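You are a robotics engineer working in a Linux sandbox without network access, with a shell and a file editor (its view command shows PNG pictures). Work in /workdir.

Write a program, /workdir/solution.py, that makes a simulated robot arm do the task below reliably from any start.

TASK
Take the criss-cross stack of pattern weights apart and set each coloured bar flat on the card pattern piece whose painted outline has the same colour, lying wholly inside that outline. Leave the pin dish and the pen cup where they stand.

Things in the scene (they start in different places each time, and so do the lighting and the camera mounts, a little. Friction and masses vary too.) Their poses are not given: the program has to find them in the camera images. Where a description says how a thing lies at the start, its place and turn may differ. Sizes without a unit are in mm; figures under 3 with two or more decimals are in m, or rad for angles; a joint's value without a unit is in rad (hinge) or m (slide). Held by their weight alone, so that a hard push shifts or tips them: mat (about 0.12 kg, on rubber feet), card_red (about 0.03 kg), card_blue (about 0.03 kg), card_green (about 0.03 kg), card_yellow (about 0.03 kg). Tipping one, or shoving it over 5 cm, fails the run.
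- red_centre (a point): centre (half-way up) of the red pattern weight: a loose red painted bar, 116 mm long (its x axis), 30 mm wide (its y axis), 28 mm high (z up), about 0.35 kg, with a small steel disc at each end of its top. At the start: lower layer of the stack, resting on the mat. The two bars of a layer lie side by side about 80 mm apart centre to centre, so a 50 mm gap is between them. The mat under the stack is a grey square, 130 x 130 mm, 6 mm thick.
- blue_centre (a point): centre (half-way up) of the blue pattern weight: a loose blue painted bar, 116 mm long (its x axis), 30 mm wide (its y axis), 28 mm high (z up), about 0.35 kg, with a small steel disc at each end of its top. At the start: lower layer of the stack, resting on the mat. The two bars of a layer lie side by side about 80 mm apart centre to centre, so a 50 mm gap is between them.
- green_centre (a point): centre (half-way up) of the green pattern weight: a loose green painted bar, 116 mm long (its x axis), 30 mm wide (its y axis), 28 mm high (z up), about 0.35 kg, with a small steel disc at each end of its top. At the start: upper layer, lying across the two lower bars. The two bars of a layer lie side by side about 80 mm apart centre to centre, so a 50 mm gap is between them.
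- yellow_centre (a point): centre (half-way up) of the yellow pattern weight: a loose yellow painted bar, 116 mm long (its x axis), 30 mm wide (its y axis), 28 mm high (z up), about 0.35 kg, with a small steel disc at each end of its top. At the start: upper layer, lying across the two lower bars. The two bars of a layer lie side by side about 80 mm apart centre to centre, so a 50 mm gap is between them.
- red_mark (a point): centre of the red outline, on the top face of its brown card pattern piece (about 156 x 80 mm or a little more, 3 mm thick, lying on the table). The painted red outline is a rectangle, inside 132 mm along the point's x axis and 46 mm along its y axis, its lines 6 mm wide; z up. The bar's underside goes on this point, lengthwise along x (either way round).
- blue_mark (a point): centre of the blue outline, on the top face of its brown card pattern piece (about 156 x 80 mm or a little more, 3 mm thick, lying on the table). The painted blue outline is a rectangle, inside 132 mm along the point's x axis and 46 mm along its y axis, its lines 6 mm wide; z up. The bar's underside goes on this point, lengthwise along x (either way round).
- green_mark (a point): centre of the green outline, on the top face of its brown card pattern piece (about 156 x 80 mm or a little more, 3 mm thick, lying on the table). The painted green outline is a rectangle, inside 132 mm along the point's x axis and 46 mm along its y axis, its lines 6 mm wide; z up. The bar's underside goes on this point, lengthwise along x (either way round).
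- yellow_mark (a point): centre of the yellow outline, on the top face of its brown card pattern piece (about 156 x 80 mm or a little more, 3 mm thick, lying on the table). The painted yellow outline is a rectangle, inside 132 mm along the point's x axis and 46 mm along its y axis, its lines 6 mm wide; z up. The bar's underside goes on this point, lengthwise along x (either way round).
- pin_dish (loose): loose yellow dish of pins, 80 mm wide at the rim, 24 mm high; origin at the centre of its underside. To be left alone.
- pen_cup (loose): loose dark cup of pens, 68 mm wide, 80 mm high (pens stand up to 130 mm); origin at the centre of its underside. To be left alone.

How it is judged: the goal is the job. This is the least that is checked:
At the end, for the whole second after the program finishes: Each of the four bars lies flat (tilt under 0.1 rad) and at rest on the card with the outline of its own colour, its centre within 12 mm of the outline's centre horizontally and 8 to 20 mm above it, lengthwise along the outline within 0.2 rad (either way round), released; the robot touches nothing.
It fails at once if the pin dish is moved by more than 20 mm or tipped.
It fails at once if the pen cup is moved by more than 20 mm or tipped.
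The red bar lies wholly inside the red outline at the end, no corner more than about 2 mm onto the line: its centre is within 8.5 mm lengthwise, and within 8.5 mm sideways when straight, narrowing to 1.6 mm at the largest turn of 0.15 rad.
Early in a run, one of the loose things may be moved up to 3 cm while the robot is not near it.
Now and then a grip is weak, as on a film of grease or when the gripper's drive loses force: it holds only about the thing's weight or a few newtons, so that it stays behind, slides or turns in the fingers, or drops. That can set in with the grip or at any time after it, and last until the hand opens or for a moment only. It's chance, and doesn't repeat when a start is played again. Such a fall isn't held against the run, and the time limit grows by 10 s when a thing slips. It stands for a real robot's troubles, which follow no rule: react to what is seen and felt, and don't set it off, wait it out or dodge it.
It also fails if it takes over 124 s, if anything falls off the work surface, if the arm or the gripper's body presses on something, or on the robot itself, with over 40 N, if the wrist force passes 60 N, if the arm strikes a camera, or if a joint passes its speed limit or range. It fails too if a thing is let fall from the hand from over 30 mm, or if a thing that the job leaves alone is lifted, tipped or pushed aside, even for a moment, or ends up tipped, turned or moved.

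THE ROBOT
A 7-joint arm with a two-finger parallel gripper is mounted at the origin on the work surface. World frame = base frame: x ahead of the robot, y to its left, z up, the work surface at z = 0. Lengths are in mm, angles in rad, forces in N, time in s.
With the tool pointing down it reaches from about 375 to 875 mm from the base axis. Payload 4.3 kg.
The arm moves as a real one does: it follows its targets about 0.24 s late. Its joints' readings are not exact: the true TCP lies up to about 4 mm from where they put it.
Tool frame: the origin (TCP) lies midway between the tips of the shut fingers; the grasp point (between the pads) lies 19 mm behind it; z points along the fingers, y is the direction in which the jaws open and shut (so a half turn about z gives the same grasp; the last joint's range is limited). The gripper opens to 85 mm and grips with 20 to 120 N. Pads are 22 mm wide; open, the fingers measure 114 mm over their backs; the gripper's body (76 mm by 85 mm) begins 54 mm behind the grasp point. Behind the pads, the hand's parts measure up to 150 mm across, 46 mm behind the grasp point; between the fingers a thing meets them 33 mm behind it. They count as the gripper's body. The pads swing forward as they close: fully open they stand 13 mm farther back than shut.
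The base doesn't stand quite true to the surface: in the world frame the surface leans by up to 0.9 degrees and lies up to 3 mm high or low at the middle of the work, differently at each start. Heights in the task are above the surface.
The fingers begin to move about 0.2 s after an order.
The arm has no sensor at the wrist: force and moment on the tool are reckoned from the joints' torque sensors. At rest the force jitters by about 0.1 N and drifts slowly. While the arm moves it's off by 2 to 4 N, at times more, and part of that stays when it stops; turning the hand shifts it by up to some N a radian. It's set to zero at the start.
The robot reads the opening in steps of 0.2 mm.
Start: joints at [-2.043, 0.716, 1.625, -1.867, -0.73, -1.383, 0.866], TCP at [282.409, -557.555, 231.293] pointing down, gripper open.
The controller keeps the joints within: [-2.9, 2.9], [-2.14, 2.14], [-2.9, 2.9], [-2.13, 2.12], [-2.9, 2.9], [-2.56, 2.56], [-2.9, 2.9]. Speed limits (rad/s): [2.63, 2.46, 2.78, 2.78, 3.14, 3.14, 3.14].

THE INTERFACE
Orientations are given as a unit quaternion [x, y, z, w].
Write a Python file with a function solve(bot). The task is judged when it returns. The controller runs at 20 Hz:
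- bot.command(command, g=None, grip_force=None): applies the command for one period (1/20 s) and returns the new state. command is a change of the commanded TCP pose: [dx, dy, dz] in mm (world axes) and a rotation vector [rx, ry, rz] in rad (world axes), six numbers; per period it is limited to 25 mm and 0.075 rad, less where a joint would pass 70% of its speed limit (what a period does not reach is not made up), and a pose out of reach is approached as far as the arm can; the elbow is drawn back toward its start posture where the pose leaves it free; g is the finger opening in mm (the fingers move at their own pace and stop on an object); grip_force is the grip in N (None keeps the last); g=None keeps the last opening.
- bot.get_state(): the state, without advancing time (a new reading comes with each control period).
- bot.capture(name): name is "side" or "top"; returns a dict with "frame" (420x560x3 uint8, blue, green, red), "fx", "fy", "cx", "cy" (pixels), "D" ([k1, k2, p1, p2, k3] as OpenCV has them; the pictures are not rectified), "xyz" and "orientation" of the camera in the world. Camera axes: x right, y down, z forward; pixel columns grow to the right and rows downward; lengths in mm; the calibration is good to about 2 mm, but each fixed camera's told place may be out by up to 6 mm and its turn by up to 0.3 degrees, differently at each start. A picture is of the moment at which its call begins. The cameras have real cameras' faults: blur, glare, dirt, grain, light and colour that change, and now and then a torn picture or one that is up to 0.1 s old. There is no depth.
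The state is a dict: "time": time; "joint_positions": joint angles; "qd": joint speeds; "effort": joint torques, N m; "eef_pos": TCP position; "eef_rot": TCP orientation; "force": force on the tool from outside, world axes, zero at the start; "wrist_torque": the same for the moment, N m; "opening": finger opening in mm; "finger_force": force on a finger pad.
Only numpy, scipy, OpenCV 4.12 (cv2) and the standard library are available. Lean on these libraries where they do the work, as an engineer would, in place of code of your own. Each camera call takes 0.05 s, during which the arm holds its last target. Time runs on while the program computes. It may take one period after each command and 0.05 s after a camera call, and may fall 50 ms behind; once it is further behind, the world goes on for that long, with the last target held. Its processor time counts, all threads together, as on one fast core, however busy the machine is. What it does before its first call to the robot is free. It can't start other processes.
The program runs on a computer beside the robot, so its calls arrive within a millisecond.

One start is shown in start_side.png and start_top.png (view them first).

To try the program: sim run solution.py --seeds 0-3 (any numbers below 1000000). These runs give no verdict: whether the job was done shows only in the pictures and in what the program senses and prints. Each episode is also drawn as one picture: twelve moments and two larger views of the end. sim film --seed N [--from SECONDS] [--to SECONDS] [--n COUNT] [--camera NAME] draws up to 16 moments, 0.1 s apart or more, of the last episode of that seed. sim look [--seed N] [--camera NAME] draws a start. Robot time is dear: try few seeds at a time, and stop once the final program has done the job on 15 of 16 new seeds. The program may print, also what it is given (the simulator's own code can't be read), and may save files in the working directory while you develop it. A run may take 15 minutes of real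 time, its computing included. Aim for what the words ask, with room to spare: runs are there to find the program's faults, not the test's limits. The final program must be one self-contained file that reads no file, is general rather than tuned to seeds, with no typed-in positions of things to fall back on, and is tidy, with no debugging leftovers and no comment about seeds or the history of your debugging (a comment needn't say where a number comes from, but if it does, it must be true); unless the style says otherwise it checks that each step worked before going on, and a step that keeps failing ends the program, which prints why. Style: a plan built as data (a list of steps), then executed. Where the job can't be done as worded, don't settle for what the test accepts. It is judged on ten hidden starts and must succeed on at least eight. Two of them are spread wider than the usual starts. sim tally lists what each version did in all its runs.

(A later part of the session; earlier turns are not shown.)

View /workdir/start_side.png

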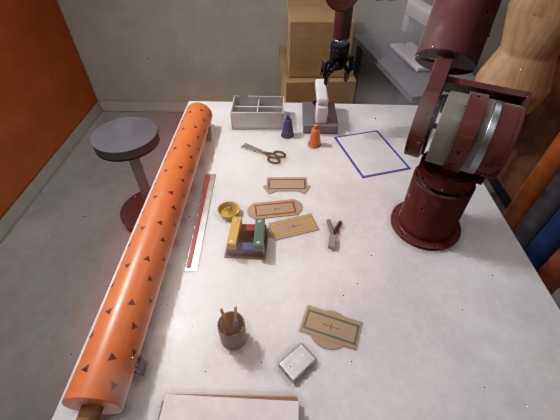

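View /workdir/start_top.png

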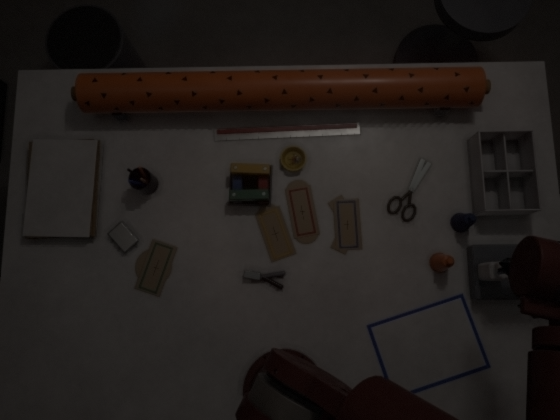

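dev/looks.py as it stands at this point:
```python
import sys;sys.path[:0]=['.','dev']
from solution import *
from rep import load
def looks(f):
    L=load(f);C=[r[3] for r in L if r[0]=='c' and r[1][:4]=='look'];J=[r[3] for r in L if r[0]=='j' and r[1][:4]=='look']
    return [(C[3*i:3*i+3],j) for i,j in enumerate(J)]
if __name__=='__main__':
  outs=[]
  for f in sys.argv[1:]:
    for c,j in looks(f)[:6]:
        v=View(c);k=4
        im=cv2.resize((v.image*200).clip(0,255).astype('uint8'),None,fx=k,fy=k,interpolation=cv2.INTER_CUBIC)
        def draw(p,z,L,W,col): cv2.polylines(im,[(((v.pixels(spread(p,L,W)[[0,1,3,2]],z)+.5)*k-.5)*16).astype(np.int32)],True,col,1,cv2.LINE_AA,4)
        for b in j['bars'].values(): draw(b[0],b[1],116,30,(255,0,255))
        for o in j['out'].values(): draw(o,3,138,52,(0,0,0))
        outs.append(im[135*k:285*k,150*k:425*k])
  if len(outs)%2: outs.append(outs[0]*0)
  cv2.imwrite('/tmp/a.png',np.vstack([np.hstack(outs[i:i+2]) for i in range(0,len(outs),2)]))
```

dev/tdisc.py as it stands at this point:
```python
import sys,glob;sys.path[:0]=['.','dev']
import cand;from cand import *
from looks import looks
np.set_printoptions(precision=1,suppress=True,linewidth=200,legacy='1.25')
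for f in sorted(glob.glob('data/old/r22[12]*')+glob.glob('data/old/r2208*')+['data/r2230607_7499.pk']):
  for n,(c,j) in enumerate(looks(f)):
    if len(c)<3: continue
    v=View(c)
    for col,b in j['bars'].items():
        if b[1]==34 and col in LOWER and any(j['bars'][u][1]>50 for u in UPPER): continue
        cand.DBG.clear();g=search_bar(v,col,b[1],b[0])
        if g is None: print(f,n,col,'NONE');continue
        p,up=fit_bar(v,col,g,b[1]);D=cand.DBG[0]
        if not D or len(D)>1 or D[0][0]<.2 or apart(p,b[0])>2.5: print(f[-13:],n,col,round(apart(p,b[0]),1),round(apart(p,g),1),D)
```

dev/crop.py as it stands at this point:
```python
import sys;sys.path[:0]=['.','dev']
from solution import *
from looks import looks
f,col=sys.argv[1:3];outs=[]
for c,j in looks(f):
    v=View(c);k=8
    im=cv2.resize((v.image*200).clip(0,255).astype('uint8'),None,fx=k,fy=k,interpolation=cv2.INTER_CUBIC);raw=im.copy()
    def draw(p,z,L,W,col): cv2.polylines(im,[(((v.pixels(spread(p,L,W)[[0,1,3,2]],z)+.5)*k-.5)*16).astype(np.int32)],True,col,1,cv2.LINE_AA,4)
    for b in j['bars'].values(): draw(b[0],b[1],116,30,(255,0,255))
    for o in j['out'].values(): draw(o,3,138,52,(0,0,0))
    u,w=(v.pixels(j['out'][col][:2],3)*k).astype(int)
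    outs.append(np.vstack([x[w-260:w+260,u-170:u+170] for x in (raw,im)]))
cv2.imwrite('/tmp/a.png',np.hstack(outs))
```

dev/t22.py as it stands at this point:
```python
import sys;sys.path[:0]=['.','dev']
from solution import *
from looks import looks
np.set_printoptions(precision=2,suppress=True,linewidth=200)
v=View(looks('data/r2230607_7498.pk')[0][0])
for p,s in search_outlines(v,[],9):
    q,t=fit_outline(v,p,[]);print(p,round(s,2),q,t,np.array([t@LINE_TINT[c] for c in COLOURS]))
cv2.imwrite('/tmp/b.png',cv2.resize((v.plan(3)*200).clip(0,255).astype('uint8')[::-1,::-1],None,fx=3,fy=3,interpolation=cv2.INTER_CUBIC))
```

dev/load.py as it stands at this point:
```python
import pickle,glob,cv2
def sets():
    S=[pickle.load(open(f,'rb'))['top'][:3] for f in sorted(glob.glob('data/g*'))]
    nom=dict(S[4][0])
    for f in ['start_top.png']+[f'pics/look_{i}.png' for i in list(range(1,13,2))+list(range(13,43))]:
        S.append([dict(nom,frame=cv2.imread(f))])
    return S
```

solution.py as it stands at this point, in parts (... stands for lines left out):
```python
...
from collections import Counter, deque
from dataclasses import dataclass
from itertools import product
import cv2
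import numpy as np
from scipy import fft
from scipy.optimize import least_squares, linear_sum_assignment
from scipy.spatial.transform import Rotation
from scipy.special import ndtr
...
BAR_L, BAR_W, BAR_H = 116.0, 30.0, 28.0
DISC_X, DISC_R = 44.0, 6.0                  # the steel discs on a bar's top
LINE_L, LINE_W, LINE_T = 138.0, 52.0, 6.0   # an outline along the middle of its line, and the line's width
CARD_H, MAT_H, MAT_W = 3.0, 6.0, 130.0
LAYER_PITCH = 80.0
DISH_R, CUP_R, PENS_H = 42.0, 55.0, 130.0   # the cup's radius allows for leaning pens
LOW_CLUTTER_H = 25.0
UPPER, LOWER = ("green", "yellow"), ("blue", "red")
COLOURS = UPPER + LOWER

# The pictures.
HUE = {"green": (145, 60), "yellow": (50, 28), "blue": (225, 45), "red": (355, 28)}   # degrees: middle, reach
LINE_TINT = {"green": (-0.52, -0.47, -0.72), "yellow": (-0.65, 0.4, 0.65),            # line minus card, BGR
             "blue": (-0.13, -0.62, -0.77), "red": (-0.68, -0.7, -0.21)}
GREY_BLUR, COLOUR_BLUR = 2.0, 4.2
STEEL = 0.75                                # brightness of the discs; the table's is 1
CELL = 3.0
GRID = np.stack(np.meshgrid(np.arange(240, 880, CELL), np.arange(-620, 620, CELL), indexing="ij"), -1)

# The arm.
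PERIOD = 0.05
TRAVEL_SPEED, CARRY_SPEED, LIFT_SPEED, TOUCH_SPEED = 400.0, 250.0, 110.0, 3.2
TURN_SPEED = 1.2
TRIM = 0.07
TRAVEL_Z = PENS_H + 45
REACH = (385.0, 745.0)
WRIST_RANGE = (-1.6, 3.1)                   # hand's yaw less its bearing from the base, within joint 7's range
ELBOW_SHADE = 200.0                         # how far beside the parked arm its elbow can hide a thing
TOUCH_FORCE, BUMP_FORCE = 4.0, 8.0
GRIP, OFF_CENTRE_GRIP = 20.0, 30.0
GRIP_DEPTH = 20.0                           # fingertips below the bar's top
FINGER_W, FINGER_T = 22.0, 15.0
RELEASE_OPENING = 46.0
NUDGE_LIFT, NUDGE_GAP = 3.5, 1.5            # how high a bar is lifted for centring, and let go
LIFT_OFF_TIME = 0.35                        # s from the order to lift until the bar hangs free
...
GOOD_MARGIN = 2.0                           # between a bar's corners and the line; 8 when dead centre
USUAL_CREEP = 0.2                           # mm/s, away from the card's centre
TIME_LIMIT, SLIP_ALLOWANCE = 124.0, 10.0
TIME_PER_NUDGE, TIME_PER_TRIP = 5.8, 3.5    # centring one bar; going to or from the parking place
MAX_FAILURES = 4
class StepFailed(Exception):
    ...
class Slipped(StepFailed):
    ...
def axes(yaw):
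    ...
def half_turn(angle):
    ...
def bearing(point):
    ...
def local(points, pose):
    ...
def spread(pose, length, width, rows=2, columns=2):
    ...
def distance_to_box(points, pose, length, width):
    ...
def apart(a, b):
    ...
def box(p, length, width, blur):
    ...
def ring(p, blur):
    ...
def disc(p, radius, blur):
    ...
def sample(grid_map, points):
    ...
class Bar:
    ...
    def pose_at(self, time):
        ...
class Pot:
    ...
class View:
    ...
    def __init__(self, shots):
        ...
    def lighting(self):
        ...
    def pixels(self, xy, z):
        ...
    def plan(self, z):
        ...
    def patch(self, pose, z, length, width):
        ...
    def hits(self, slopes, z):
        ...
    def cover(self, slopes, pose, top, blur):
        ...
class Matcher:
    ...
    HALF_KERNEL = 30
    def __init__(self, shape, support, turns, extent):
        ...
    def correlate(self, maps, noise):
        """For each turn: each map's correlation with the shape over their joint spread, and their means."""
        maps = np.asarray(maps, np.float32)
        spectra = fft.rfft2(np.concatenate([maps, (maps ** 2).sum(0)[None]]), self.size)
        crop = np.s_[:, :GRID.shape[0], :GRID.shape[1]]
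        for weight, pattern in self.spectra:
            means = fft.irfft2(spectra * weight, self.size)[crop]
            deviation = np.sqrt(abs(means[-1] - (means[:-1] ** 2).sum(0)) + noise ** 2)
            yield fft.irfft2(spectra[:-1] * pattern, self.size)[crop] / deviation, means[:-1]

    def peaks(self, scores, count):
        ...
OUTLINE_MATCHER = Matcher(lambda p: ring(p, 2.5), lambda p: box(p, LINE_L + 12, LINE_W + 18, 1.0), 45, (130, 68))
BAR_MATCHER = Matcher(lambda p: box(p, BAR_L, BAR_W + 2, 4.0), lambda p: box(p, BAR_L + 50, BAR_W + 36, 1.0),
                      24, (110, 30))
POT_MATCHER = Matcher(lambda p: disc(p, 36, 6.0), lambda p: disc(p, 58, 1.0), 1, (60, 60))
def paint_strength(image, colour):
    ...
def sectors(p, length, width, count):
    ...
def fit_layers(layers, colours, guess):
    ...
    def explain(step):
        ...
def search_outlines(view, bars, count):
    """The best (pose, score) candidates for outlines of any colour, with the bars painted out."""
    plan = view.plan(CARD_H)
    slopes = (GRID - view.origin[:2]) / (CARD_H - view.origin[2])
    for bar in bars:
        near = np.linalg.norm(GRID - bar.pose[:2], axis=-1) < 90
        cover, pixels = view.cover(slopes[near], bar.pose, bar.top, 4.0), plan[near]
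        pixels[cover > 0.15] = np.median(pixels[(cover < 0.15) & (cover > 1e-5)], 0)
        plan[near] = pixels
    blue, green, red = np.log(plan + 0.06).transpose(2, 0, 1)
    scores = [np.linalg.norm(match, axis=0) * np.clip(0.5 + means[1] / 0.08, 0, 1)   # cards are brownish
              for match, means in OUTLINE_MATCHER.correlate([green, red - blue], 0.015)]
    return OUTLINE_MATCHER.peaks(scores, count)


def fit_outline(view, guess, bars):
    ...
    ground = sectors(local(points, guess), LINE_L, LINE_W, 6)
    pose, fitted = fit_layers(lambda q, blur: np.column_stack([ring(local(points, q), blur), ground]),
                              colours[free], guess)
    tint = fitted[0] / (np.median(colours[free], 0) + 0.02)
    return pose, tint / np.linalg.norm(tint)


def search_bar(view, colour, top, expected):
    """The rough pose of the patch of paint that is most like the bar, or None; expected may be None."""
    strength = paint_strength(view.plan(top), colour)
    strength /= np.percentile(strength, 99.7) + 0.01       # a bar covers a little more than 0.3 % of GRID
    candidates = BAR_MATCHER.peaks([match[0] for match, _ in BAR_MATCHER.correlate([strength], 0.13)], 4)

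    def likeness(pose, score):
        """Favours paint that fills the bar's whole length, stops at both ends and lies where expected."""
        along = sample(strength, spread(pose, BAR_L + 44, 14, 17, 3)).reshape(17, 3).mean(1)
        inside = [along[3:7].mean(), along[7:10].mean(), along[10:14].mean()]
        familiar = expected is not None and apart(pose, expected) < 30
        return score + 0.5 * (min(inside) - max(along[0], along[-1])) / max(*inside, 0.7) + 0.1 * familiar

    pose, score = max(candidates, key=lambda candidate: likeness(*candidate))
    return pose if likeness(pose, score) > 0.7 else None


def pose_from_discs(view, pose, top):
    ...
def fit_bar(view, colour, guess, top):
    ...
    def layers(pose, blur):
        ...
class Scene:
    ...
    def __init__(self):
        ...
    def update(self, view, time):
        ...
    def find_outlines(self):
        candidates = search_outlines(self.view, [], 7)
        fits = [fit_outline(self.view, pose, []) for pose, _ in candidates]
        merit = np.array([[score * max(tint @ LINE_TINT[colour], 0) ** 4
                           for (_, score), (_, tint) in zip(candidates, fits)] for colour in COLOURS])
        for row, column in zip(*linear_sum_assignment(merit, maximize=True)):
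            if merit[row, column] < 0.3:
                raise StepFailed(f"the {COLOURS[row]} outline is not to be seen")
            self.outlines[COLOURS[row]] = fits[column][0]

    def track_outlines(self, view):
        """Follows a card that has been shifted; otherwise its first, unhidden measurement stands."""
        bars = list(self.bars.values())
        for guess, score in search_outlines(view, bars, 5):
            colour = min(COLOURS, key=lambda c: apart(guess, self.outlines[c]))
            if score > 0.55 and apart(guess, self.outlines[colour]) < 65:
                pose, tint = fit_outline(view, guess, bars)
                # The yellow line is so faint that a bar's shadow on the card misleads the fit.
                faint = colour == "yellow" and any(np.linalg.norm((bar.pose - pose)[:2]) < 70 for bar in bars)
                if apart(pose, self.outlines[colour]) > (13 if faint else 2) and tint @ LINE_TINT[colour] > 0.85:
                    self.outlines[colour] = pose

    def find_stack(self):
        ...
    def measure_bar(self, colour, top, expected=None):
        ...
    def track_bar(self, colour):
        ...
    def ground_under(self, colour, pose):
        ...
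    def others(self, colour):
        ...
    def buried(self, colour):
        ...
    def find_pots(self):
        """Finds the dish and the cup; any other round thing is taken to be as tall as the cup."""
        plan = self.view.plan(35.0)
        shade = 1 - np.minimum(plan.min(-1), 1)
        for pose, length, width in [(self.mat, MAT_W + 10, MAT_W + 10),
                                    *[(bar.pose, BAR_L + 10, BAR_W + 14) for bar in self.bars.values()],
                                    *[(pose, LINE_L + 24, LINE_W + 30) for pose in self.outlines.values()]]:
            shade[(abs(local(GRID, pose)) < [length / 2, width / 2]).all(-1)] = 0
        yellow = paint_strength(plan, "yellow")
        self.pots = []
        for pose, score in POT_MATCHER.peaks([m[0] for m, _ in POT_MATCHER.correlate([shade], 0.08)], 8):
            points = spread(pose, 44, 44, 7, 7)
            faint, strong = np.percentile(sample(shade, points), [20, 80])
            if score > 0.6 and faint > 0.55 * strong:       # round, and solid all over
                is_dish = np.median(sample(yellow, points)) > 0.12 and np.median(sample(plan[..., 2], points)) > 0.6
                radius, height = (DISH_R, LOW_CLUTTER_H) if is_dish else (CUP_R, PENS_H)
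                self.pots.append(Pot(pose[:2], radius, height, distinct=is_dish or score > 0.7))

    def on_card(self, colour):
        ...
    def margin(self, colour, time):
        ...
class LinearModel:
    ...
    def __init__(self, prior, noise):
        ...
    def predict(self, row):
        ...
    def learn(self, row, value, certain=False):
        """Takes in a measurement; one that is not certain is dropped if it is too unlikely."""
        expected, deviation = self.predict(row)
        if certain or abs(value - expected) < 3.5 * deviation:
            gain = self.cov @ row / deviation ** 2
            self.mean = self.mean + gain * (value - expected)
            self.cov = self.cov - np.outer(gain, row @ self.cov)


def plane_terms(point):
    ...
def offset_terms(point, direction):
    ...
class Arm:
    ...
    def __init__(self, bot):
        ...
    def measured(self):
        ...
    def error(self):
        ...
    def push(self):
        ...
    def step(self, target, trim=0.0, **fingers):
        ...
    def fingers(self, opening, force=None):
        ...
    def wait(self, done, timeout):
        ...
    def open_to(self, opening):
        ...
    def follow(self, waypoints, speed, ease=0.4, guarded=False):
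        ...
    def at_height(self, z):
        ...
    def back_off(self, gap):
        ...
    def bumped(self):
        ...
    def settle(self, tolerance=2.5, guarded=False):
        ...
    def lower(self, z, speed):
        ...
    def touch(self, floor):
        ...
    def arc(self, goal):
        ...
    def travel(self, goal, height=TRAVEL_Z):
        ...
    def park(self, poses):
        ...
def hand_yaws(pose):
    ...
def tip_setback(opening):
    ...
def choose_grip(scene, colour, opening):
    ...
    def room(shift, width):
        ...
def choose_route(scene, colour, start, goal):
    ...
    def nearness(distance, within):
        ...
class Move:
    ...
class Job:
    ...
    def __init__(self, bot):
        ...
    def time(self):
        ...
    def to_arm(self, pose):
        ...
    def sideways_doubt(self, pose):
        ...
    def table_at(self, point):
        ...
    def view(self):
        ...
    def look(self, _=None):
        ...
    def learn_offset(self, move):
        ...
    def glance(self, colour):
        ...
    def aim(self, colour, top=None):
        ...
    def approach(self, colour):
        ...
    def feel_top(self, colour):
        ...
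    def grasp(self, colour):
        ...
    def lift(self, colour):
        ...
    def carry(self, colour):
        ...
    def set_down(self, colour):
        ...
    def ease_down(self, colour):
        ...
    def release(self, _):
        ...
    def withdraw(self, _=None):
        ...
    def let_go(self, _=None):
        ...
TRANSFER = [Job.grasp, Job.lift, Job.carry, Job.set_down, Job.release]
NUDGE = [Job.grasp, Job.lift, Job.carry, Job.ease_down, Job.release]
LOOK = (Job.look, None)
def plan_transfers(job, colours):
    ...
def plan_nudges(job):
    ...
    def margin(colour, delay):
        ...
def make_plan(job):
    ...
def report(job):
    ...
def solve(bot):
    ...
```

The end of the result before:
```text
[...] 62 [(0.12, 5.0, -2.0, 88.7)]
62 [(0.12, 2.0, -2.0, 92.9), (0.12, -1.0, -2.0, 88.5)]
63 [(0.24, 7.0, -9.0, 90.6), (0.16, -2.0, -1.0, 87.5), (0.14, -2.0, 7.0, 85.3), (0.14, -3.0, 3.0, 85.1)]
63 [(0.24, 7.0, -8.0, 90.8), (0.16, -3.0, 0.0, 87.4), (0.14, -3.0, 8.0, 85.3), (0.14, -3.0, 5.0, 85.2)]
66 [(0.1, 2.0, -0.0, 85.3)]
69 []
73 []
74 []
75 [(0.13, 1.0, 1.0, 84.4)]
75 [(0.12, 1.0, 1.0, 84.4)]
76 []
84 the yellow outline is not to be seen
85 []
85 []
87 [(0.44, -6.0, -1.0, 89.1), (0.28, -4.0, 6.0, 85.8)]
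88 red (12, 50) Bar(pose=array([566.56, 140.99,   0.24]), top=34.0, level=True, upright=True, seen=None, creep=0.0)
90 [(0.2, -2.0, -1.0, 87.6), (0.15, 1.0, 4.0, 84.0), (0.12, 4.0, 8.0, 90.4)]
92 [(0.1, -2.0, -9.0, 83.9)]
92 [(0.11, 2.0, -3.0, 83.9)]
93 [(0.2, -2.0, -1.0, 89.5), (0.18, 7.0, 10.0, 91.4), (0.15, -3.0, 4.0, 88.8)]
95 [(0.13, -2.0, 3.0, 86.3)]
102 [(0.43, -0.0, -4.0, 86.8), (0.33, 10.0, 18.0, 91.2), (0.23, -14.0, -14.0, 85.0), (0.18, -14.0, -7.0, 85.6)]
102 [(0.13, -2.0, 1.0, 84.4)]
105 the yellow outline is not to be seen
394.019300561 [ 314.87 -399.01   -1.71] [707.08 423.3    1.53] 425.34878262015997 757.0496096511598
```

```bash
cd /workdir; cat > dev/ty.py <<'E'
import sys,glob;sys.path[:0]=['.','dev']
import cand,v9;from cand import *
from looks import looks
np.set_printoptions(precision=2,suppress=True,linewidth=200,legacy='1.25')
outs=[]
for f in sorted(glob.glob('data/old/r22[12]*')+glob.glob('data/old/r2208*')+['data/r2230607_7499.pk']):
  for n,(c,j) in enumerate(looks(f)):
    if len(c)<3 or n not in (0,3): continue
    v=View(c);b=j['bars']['yellow'];pose,top=b[:2]
    lattice = np.stack(np.meshgrid(np.arange(-70.0, 71,.25), np.arange(-26.0, 27,.25), indexing="ij"), -1)
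    uv = v.pixels(lattice @ axes(pose[2]) + pose[:2], top).astype(np.float32)
    im = cv2.remap(v.image, uv, None, cv2.INTER_CUBIC)
    print(np.median(im[(abs(lattice) < [25, 8]).all(-1)], 0),im[np.linalg.norm(abs(lattice)-[44,0],axis=-1)<3].mean(0), v9.pose_from_discs(v,pose,top) is not None)
    im=(im*200).clip(0,255).astype('uint8')
    for x in(-44,44): cv2.circle(im,(104,280+4*x),2,(0,0,0),-1)
    outs.append(im)
outs=outs[:18]
cv2.imwrite('/tmp/a.png',np.vstack([np.hstack(outs[:9]),np.hstack(outs[9:18])]))
E
python3 dev/ty.py; sed -i 's/from solution/from cand/' dev/t22.py; python3 dev/t22.py
```

View /tmp/a.png

View /workdir/pics/look_82.png

```text
[0.4  0.73 0.85] [0.48 0.66 0.75] False
[0.47 0.87 1.01] [0.61 0.82 0.9 ] True
[0.44 0.85 1.03] [0.57 0.79 0.91] True
[0.38 0.73 0.9 ] [0.51 0.69 0.8 ] True
[0.47 0.9  1.01] [0.46 0.68 0.75] True
[0.52 0.88 0.98] [0.68 0.83 0.9 ] True
[0.47 0.89 1.01] [0.45 0.66 0.73] True
[0.51 0.88 0.99] [0.66 0.82 0.88] True
[0.44 0.85 1.03] [0.56 0.74 0.86] True
[0.38 0.73 0.88] [0.56 0.73 0.82] True
[0.47 0.82 0.97] [0.71 0.87 0.96] True
[0.42 0.77 0.92] [0.54 0.72 0.8 ] True
[0.4  0.93 1.12] [0.65 0.88 0.98] True
[0.4  0.89 1.06] [0.59 0.8  0.9 ] True
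[0.52 0.95 1.04] [0.69 0.88 0.95] True
[0.52 0.93 1.02] [0.63 0.84 0.91] True
[0.52 0.95 1.11] [0.68 0.86 0.95] True
[0.53 0.95 1.1 ] [0.73 0.91 1.  ] True
[ 591.   -263.      0.28] 0.94 [ 590.   -263.57    0.27] [-0.7  -0.7  -0.18] [0.82 0.06 0.66 1.  ]
[627.   256.    -0.35] 0.84 [628.19 254.53  -0.37] [-0.23 -0.62 -0.75] [ 0.95 -0.59  0.99  0.75]
[495.   376.     0.21] 0.82 [496.12 376.67   0.23] [-0.51 -0.48 -0.72] [ 1.   -0.33  0.91  0.83]
[ 861.   -557.     -1.54] 0.49 [ 849.72 -557.98   -1.52] [ 0.84  0.12 -0.53] [-0.11 -0.84  0.23 -0.54]
[ 306.   -344.      0.35] 0.46 [ 305.61 -346.29    0.32] [0.91 0.4  0.07] [-0.72 -0.39 -0.42 -0.92]
[861.   556.     1.54] 0.46 [852.48 550.76   1.49] [ 0.65 -0.06 -0.76] [ 0.24 -0.94  0.54 -0.24]
[861.   -20.     1.54] 0.45 [869.2  -17.23   1.54] [0.68 0.5  0.53] [-0.97  0.11 -0.81 -0.93]
[474.     7.    -1.19] 0.44 [473.18   8.26  -1.18] [0.49 0.6  0.63] [-0.99  0.34 -0.92 -0.88]
[ 861.   -245.      1.54] 0.44 [ 851.51 -250.55    1.55] [ 0.31 -0.29 -0.9 ] [ 0.63 -0.91  0.84  0.19]
```

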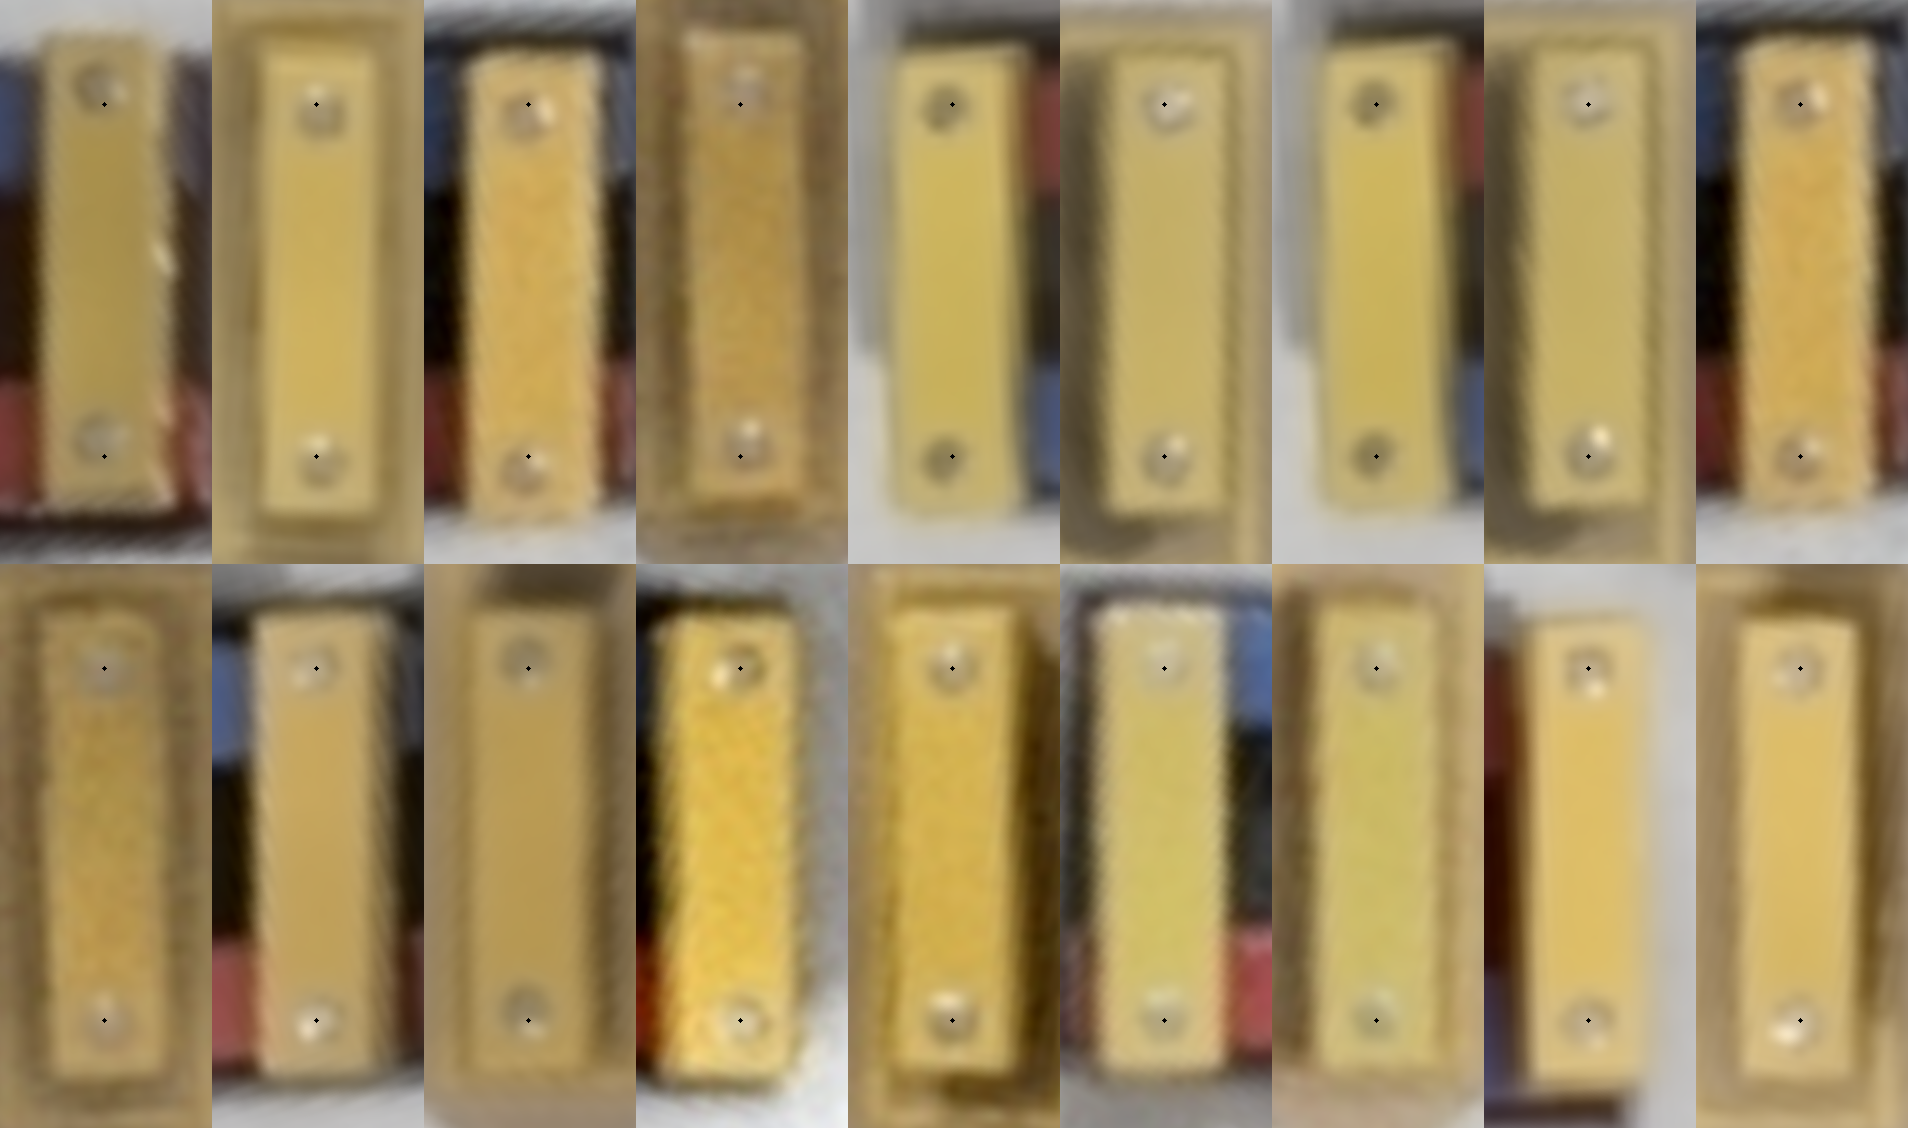

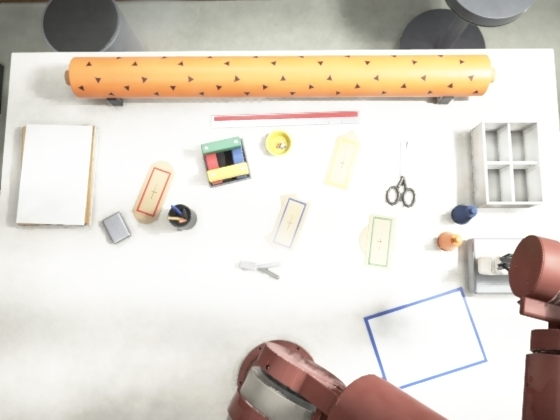

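```bash
cd /workdir; sed -i 's/paint.min() + 0.4/paint.min() + 0.2/' dev/cand.py; OMP_NUM_THREADS=1 python3 dev/tdisc.py | grep -E "yellow|\[\]|NONE"
cat >> dev/load.py <<'E'
def allsets():
    from looks import looks
    S=sets();return S+[[dict(S[-1][0],frame=cv2.imread(f'pics/look_{i}.png'))] for i in range(43,103)]+[looks('data/r2230607_7498.pk')[0][0]]
E
cat > dev/to.py <<'E'
import sys;sys.path[:0]=['.','dev']
from cand import *
from load import allsets
np.set_printoptions(precision=2,suppress=True,linewidth=200,legacy='1.25')
R=[]
for n,s in enumerate(allsets()):
    v=View(s);C=search_outlines(v,[],7);F=[fit_outline(v,p,[]) for p,_ in C]
    m=np.array([[sc*max(t@LINE_TINT[c],0)**4 for (_,sc),(_,t) in zip(C,F)] for c in COLOURS])
    r,c=linear_sum_assignment(m,maximize=True)
    rest=[k for k in range(7) if k not in c]
    R.append((m[r,c].min(),n,m[r,c],np.array([C[k][1] for k in c]),m[:,rest].max(1),F[c[1]][1]))
for r in sorted(R,key=lambda r:r[0])[:16]:print(*r[1:])
print(np.max([r[4] for r in R],0))
E
OMP_NUM_THREADS=1 python3 dev/to.py
cat > dev/t23.py <<'E'
import sys;sys.path[:0]=['.','dev']
from cand import *
from load import allsets
S=allsets();o=[]
for n in (105,84):
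    p=View(S[n]).plan(3);b,g,r=np.log(p+.06).transpose(2,0,1)
    o.append(np.hstack([p*200,np.dstack([(g+.7)*300]*3),np.dstack([(r-b)*300+30]*3)])[::-1,::-1])
cv2.imwrite('/tmp/a.png',cv2.resize(np.vstack(o).clip(0,255).astype('uint8'),None,fx=1.6,fy=1.6))
E
python3 dev/t23.py
```

View /tmp/a.png

```text
8275_20673.pk 0 yellow 13.1 16.7 [(0.14, -2.0, 7.0, 84.8)]
8275_20673.pk 2 yellow 2.7 5.8 [(0.21, 2.0, 1.0, 86.4)]
8275_20673.pk 3 yellow 2.7 5.8 [(0.22, 2.0, 1.0, 86.4)]
8276_20676.pk 0 yellow 3.7 4.6 [(0.2, 3.0, -0.0, 86.1)]
8276_20676.pk 1 yellow 3.8 4.7 [(0.2, 4.0, -1.0, 86.6)]
8276_20676.pk 2 yellow 4.8 9.0 [(0.19, -4.0, 2.0, 85.8)]
8276_20676.pk 3 yellow 4.9 6.4 [(0.21, -4.0, 1.0, 85.2)]
8276_20676.pk 4 yellow 4.6 2.3 [(0.19, 3.0, 3.0, 84.5)]
8277_20675.pk 2 yellow 21.0 27.1 [(0.27, 1.0, 0.0, 86.5), (0.27, -1.0, -21.0, 86.7)]
8277_20675.pk 3 yellow 21.3 26.6 [(0.27, -3.0, -21.0, 86.7), (0.26, 1.0, 0.0, 86.6)]
8277_20675.pk 4 yellow 20.9 28.4 [(0.28, 1.0, -21.0, 88.6), (0.26, 2.0, 0.0, 86.5)]
8277_20675.pk 6 yellow 21.3 27.0 [(0.27, -2.0, -21.0, 86.6), (0.25, 1.0, 0.0, 86.7)]
5631_25857.pk 3 yellow 21.9 27.0 [(0.27, -1.0, -21.0, 89.6), (0.26, 1.0, 1.0, 87.0)]
5634_25860.pk 1 yellow 0.0 4.8 [(0.19, 4.0, -1.0, 86.3)]
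5634_25860.pk 2 yellow 0.0 4.4 [(0.18, 3.0, 2.0, 87.5)]
5638_25862.pk 0 yellow 0.0 3.4 [(0.18, -0.0, 0.0, 86.0)]
5638_25862.pk 1 yellow 0.0 3.4 [(0.18, 2.0, 0.0, 85.9)]
5638_25862.pk 2 yellow 0.0 2.9 [(0.18, 1.0, -0.0, 85.5)]
5638_25862.pk 3 yellow 0.0 3.4 [(0.17, 1.0, -0.0, 86.4)]
5638_25862.pk 4 yellow 0.0 2.2 [(0.19, 1.0, -0.0, 86.3)]
5638_25862.pk 5 yellow 0.0 3.2 [(0.18, 1.0, -0.0, 85.8)]
4168_31589.pk 0 yellow 0.0 4.0 [(0.17, 2.0, 1.0, 85.7)]
4168_31589.pk 1 yellow 0.0 3.9 [(0.16, 2.0, 0.0, 85.9)]
4168_31589.pk 2 yellow 0.0 4.2 [(0.17, 2.0, 1.0, 86.1)]
4168_31589.pk 3 yellow 21.5 26.4 [(0.27, 1.0, -20.0, 88.3), (0.22, 2.0, 1.0, 85.9)]
4168_31589.pk 4 yellow 0.0 8.0 [(0.19, 2.0, 1.0, 86.6)]
4168_31589.pk 5 yellow 22.0 27.2 [(0.3, 0.0, -20.0, 92.6), (0.2, 2.0, 1.0, 86.2)]
4168_31589.pk 6 yellow 22.9 29.5 [(0.28, -7.0, -20.0, 88.7), (0.21, 2.0, 1.0, 86.3)]
30607_7499.pk 2 yellow 0.0 9.7 [(0.19, 0.0, 1.0, 86.5)]
30607_7499.pk 3 yellow 0.0 5.3 [(0.17, 0.0, 1.0, 84.9)]
105 [0.8 0.  0.8 0.9] [0.8 0.5 0.8 0.9] [0. 0. 0. 0.] [0.7 0.5 0.5]
84 [0.6 0.1 0.7 0.7] [0.6 0.7 0.7 0.7] [0.3 0.  0.1 0.6] [-1.   0.1  0. ]
8 [0.8 0.3 0.9 0.9] [0.8 0.7 0.9 1. ] [0.4 0.  0.2 0.4] [-1.   0.   0.3]
94 [0.8 0.4 0.8 0.9] [0.8 0.6 0.9 0.9] [0. 0. 0. 0.] [-0.2  0.7  0.7]
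92 [0.7 0.4 0.7 0.9] [0.8 0.8 0.8 0.9] [0.2 0.  0.4 0.2] [-0.9  0.4  0.1]
77 [0.8 0.4 0.8 0.8] [0.8 0.7 0.9 0.8] [0.4 0.  0.2 0.5] [-0.9  0.1  0.4]
87 [0.8 0.5 0.9 0.9] [0.8 0.6 0.9 0.9] [0.2 0.  0.1 0.5] [-0.8  0.1  0.6]
88 [0.7 0.5 0.5 0.9] [0.9 0.8 0.5 0.9] [0.2 0.  0.1 0.5] [-0.9  0.2  0.3]
80 [0.8 0.5 0.8 0.9] [0.8 0.8 0.8 0.9] [0. 0. 0. 0.] [-0.2  0.7  0.7]
58 [0.8 0.5 0.8 0.9] [0.8 0.6 0.8 0.9] [0.  0.2 0.  0. ] [-0.8  0.2  0.5]
30 [0.8 0.5 0.8 0.8] [0.8 0.7 0.8 0.8] [0.1 0.  0.4 0. ] [-0.3  0.6  0.7]
56 [0.5 0.7 0.9 0.8] [0.5 0.8 0.9 0.8] [0.  0.  0.2 0. ] [-0.6  0.4  0.8]
15 [0.9 0.5 0.8 0.9] [0.8 0.8 0.8 0.9] [0. 0. 0. 0.] [-0.9  0.2  0.4]
81 [0.9 0.5 0.9 0.9] [0.8 0.6 0.9 0.9] [0.1 0.  0.4 0. ] [-0.8  0.2  0.5]
3 [0.9 0.5 0.8 0.7] [0.9 0.6 0.8 0.7] [0. 0. 0. 0.] [-0.5  0.5  0.7]
31 [0.8 0.5 0.8 0.8] [0.8 0.7 0.8 0.8] [0. 0. 0. 0.] [-0.8  0.2  0.5]
[0.5 0.4 0.5 0.6]
```

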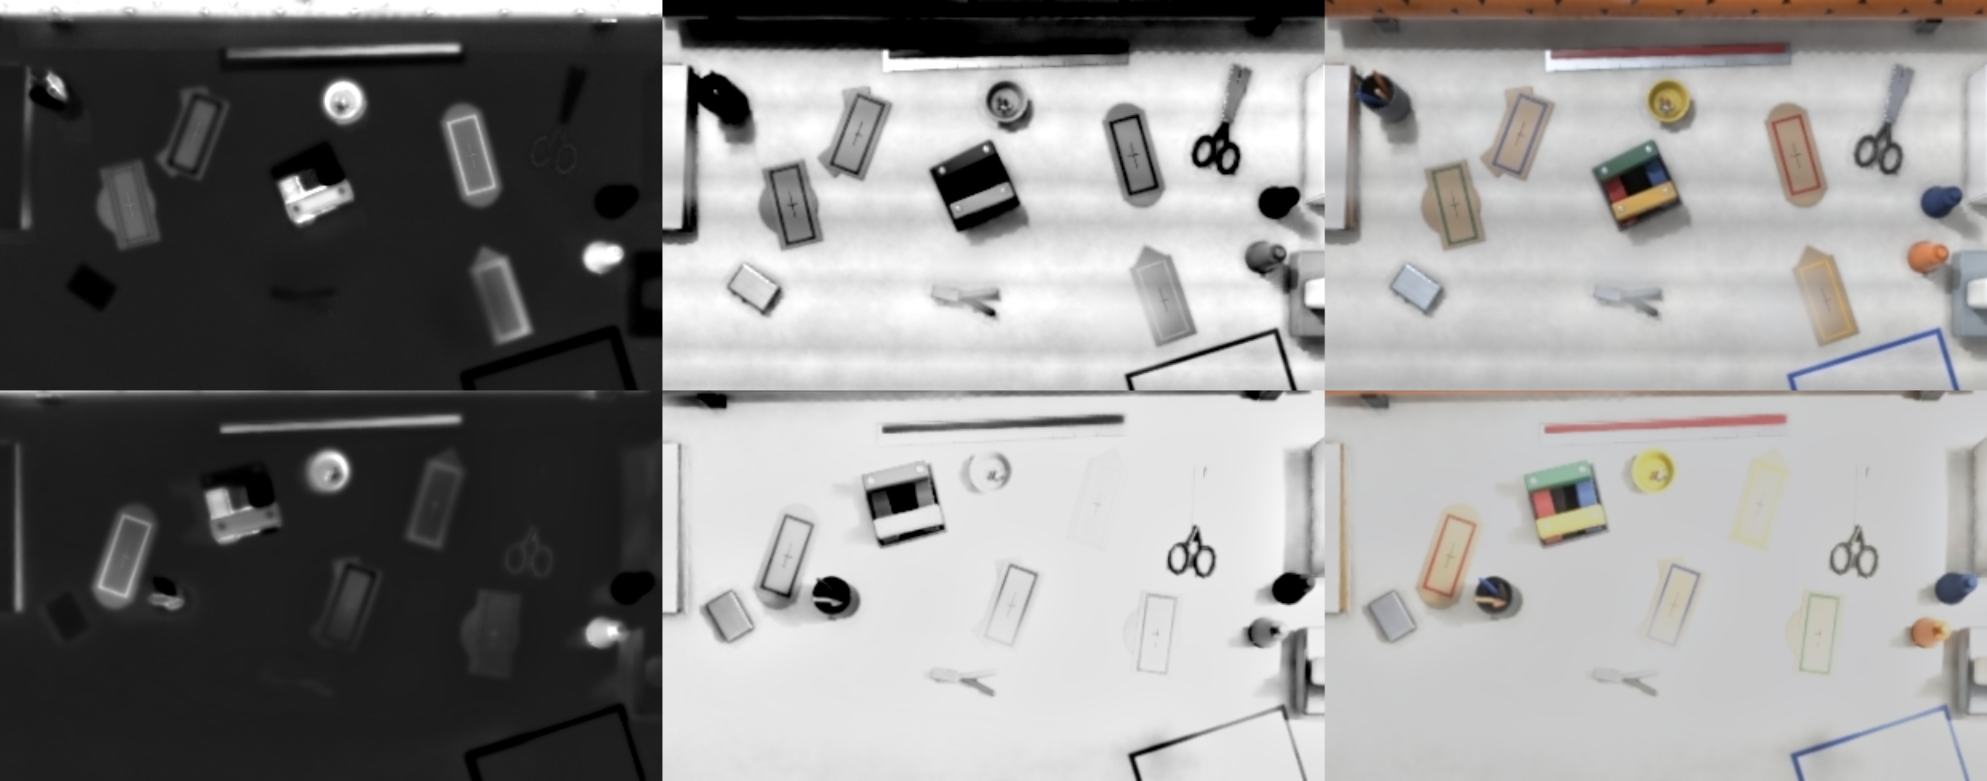

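```bash
cd /workdir; python3 - <<'E'
s=open('dev/cand.py').read()
def rep(a,b):
    global s
    assert s.count(a)==1,a
    s=s.replace(a,b)
rep('''    scores = [np.linalg.norm(match, axis=0) * np.clip(0.5 + means[1] / 0.08, 0, 1)   # cards are brownish
              for match, means in OUTLINE_MATCHER.correlate([green, red - blue], 0.015)]
    return OUTLINE_MATCHER.peaks(scores, count)
''','''    maps = [level - cv2.GaussianBlur(level, (0, 0), HP) for level in (green, red - blue)]     # without smudges
    brownish = np.clip(0.5 + cv2.GaussianBlur(red - blue, (0, 0), 7) / 0.08, 0, 1)
    scores = [np.linalg.norm(match, axis=0) * brownish for match in OUTLINE_MATCHER.correlate(maps, NOISE)]
    return OUTLINE_MATCHER.peaks(scores, count)
''')
rep("DBG=[]","DBG=[];HP=4;NOISE=0.012")
rep("over their joint spread, and their means.","over their joint spread.")
rep("/ deviation, means[:-1]","/ deviation")
rep("[match[0] for match, _ in BAR","[match[0] for match in BAR")
rep("[m[0] for m, _ in POT","[match[0] for match in POT")
rep('''LINE_TINT = {"green": (-0.52, -0.47, -0.72), "yellow": (-0.65, 0.4, 0.65),            # line minus card, BGR
             "blue": (-0.13, -0.62, -0.77), "red": (-0.68, -0.7, -0.21)}
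''','''LINE_TINTS = {"green": [(-0.52, -0.47, -0.72)], "blue": [(-0.13, -0.62, -0.77)],      # line minus card, BGR
              "red": [(-0.68, -0.7, -0.21)],
              "yellow": [(-0.3, 0.62, 0.72), (-0.65, 0.4, 0.65), (-0.97, 0.12, 0.2)]}  # from dim to overexposed
''')
rep('''def search_bar(''','''def tint_match(tint, colour):
    """From 0 to 1: how well a line's tint agrees with the paint."""
    return max(0, *np.dot(LINE_TINTS[colour], tint))


def search_bar(''')
rep("max(tint @ LINE_TINT[colour], 0) ** 4","tint_match(tint, colour) ** 4")
rep("tint @ LINE_TINT[colour] > 0.85","tint_match(tint, colour) > 0.85")
rep('''    peaks = (spots ==''','''    spots -= np.maximum(cv2.morphologyEx(spots, cv2.MORPH_OPEN, np.ones((17, 1))), 0)       # stripes are not spots
    peaks = (spots ==''')
rep('''    pairs = [(p * q, a, b) for (a, p), (b, q) in product(candidates(-DISC_X), candidates(DISC_X))
''','''    pairs = [(p * q / (1 + np.sum((a + b) ** 2) / 30 ** 2), a, b)
             for (a, p), (b, q) in product(candidates(-DISC_X), candidates(DISC_X))
''')
open('dev/cand.py','w').write(s)
t=open('dev/to.py').read()
t=t.replace("from cand import *","import cand;from cand import *\ncand.HP,cand.NOISE=map(float,sys.argv[1:3])").replace("max(t@LINE_TINT[c],0)","tint_match(t,c)").replace("legacy='1.25'","").replace("[:16]","[:7]")
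t+="print('worst rest',sorted([(round(float(r[4][1]),2),r[1]) for r in R])[-5:])\n"
open('dev/to.py','w').write(t)
E
export OMP_NUM_THREADS=1; for a in "3 .01" "5 .012" "8 .012"; do (python3 dev/to.py $a > "/tmp/o_$a.txt" 2>&1 &) ; done; python3 dev/tdisc.py | awk '$4>2.5 || gsub(/\(/,"(")!=1'; sleep 30; tail -n 12 /tmp/o_*.txt
```

```text
8275_20673.pk 0 yellow 10.1 13.5 [(0.11, -3.0, 6.0, 85.4)]
8275_20673.pk 2 green 0.8 2.1 [(0.68, -0.0, -1.0, 87.2), (0.12, 6.0, -18.0, 90.2)]
8275_20673.pk 2 yellow 2.7 5.8 [(0.21, 2.0, 1.0, 86.4)]
8275_20673.pk 2 blue 4.5 4.3 [(0.54, 0.0, 3.0, 88.3)]
8275_20673.pk 2 red 3.7 3.7 [(0.53, 1.0, -2.0, 87.5)]
8275_20673.pk 3 green 5.0 2.9 [(0.59, -4.0, -0.0, 87.8)]
8275_20673.pk 3 yellow 2.7 5.8 [(0.21, 2.0, 1.0, 86.4)]
8275_20673.pk 5 green 0.9 3.1 [(0.6, -0.0, 0.0, 87.1), (0.09, 7.0, -19.0, 89.9)]
8276_20676.pk 0 yellow 3.7 4.6 [(0.2, 3.0, -0.0, 86.1)]
8276_20676.pk 1 yellow 3.8 4.7 [(0.19, 4.0, -1.0, 86.6)]
8276_20676.pk 2 yellow 4.4 9.4 [(0.16, -4.0, 2.0, 85.7)]
8276_20676.pk 2 blue 4.0 3.0 [(0.76, 1.0, 3.0, 87.8)]
8276_20676.pk 2 red 5.7 3.0 [(0.61, 0.0, -5.0, 87.6)]
8276_20676.pk 3 yellow 5.3 6.3 [(0.16, -4.0, 1.0, 85.1)]
8276_20676.pk 4 yellow 5.7 1.6 [(0.13, 2.0, 3.0, 84.5)]
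8276_20676.pk 5 yellow 3.0 6.0 [(0.16, -1.0, 2.0, 87.6)]
8276_20676.pk 5 blue 0.5 3.6 [(0.75, -0.0, -0.0, 87.7), (0.08, 10.0, 17.0, 87.3)]
8277_20675.pk 0 green 4.5 7.1 [(0.22, 2.0, -2.0, 87.2)]
8277_20675.pk 2 blue 9.2 2.8 [(0.35, 1.0, -6.0, 87.2)]
8277_20675.pk 2 red 3.0 2.3 [(0.5, -0.0, 3.0, 87.3)]
8277_20675.pk 3 red 3.2 2.4 [(0.49, -0.0, 3.0, 87.4)]
8277_20675.pk 5 green 3.1 4.0 [(0.55, -2.0, -1.0, 88.4)]
8277_20675.pk 5 blue 9.0 7.1 [(0.48, -7.0, -0.0, 87.9)]
5631_25857.pk 0 green 4.0 7.1 [(0.22, 2.0, -2.0, 87.2)]
5644_25861.pk 1 green 0.0 4.9 [(0.64, 0.0, -0.0, 88.0), (0.08, -15.0, 12.0, 89.6)]
30607_7499.pk 3 green 12.8 4.4 [(2.25, -1.0, 0.0, 88.8)]
30607_7499.pk 4 green 14.2 3.2 [(2.35, -1.0, 1.0, 88.7)]
==> /tmp/o_3 .01.txt <==

==> /tmp/o_5 .012.txt <==

==> /tmp/o_8 .012.txt <==
```

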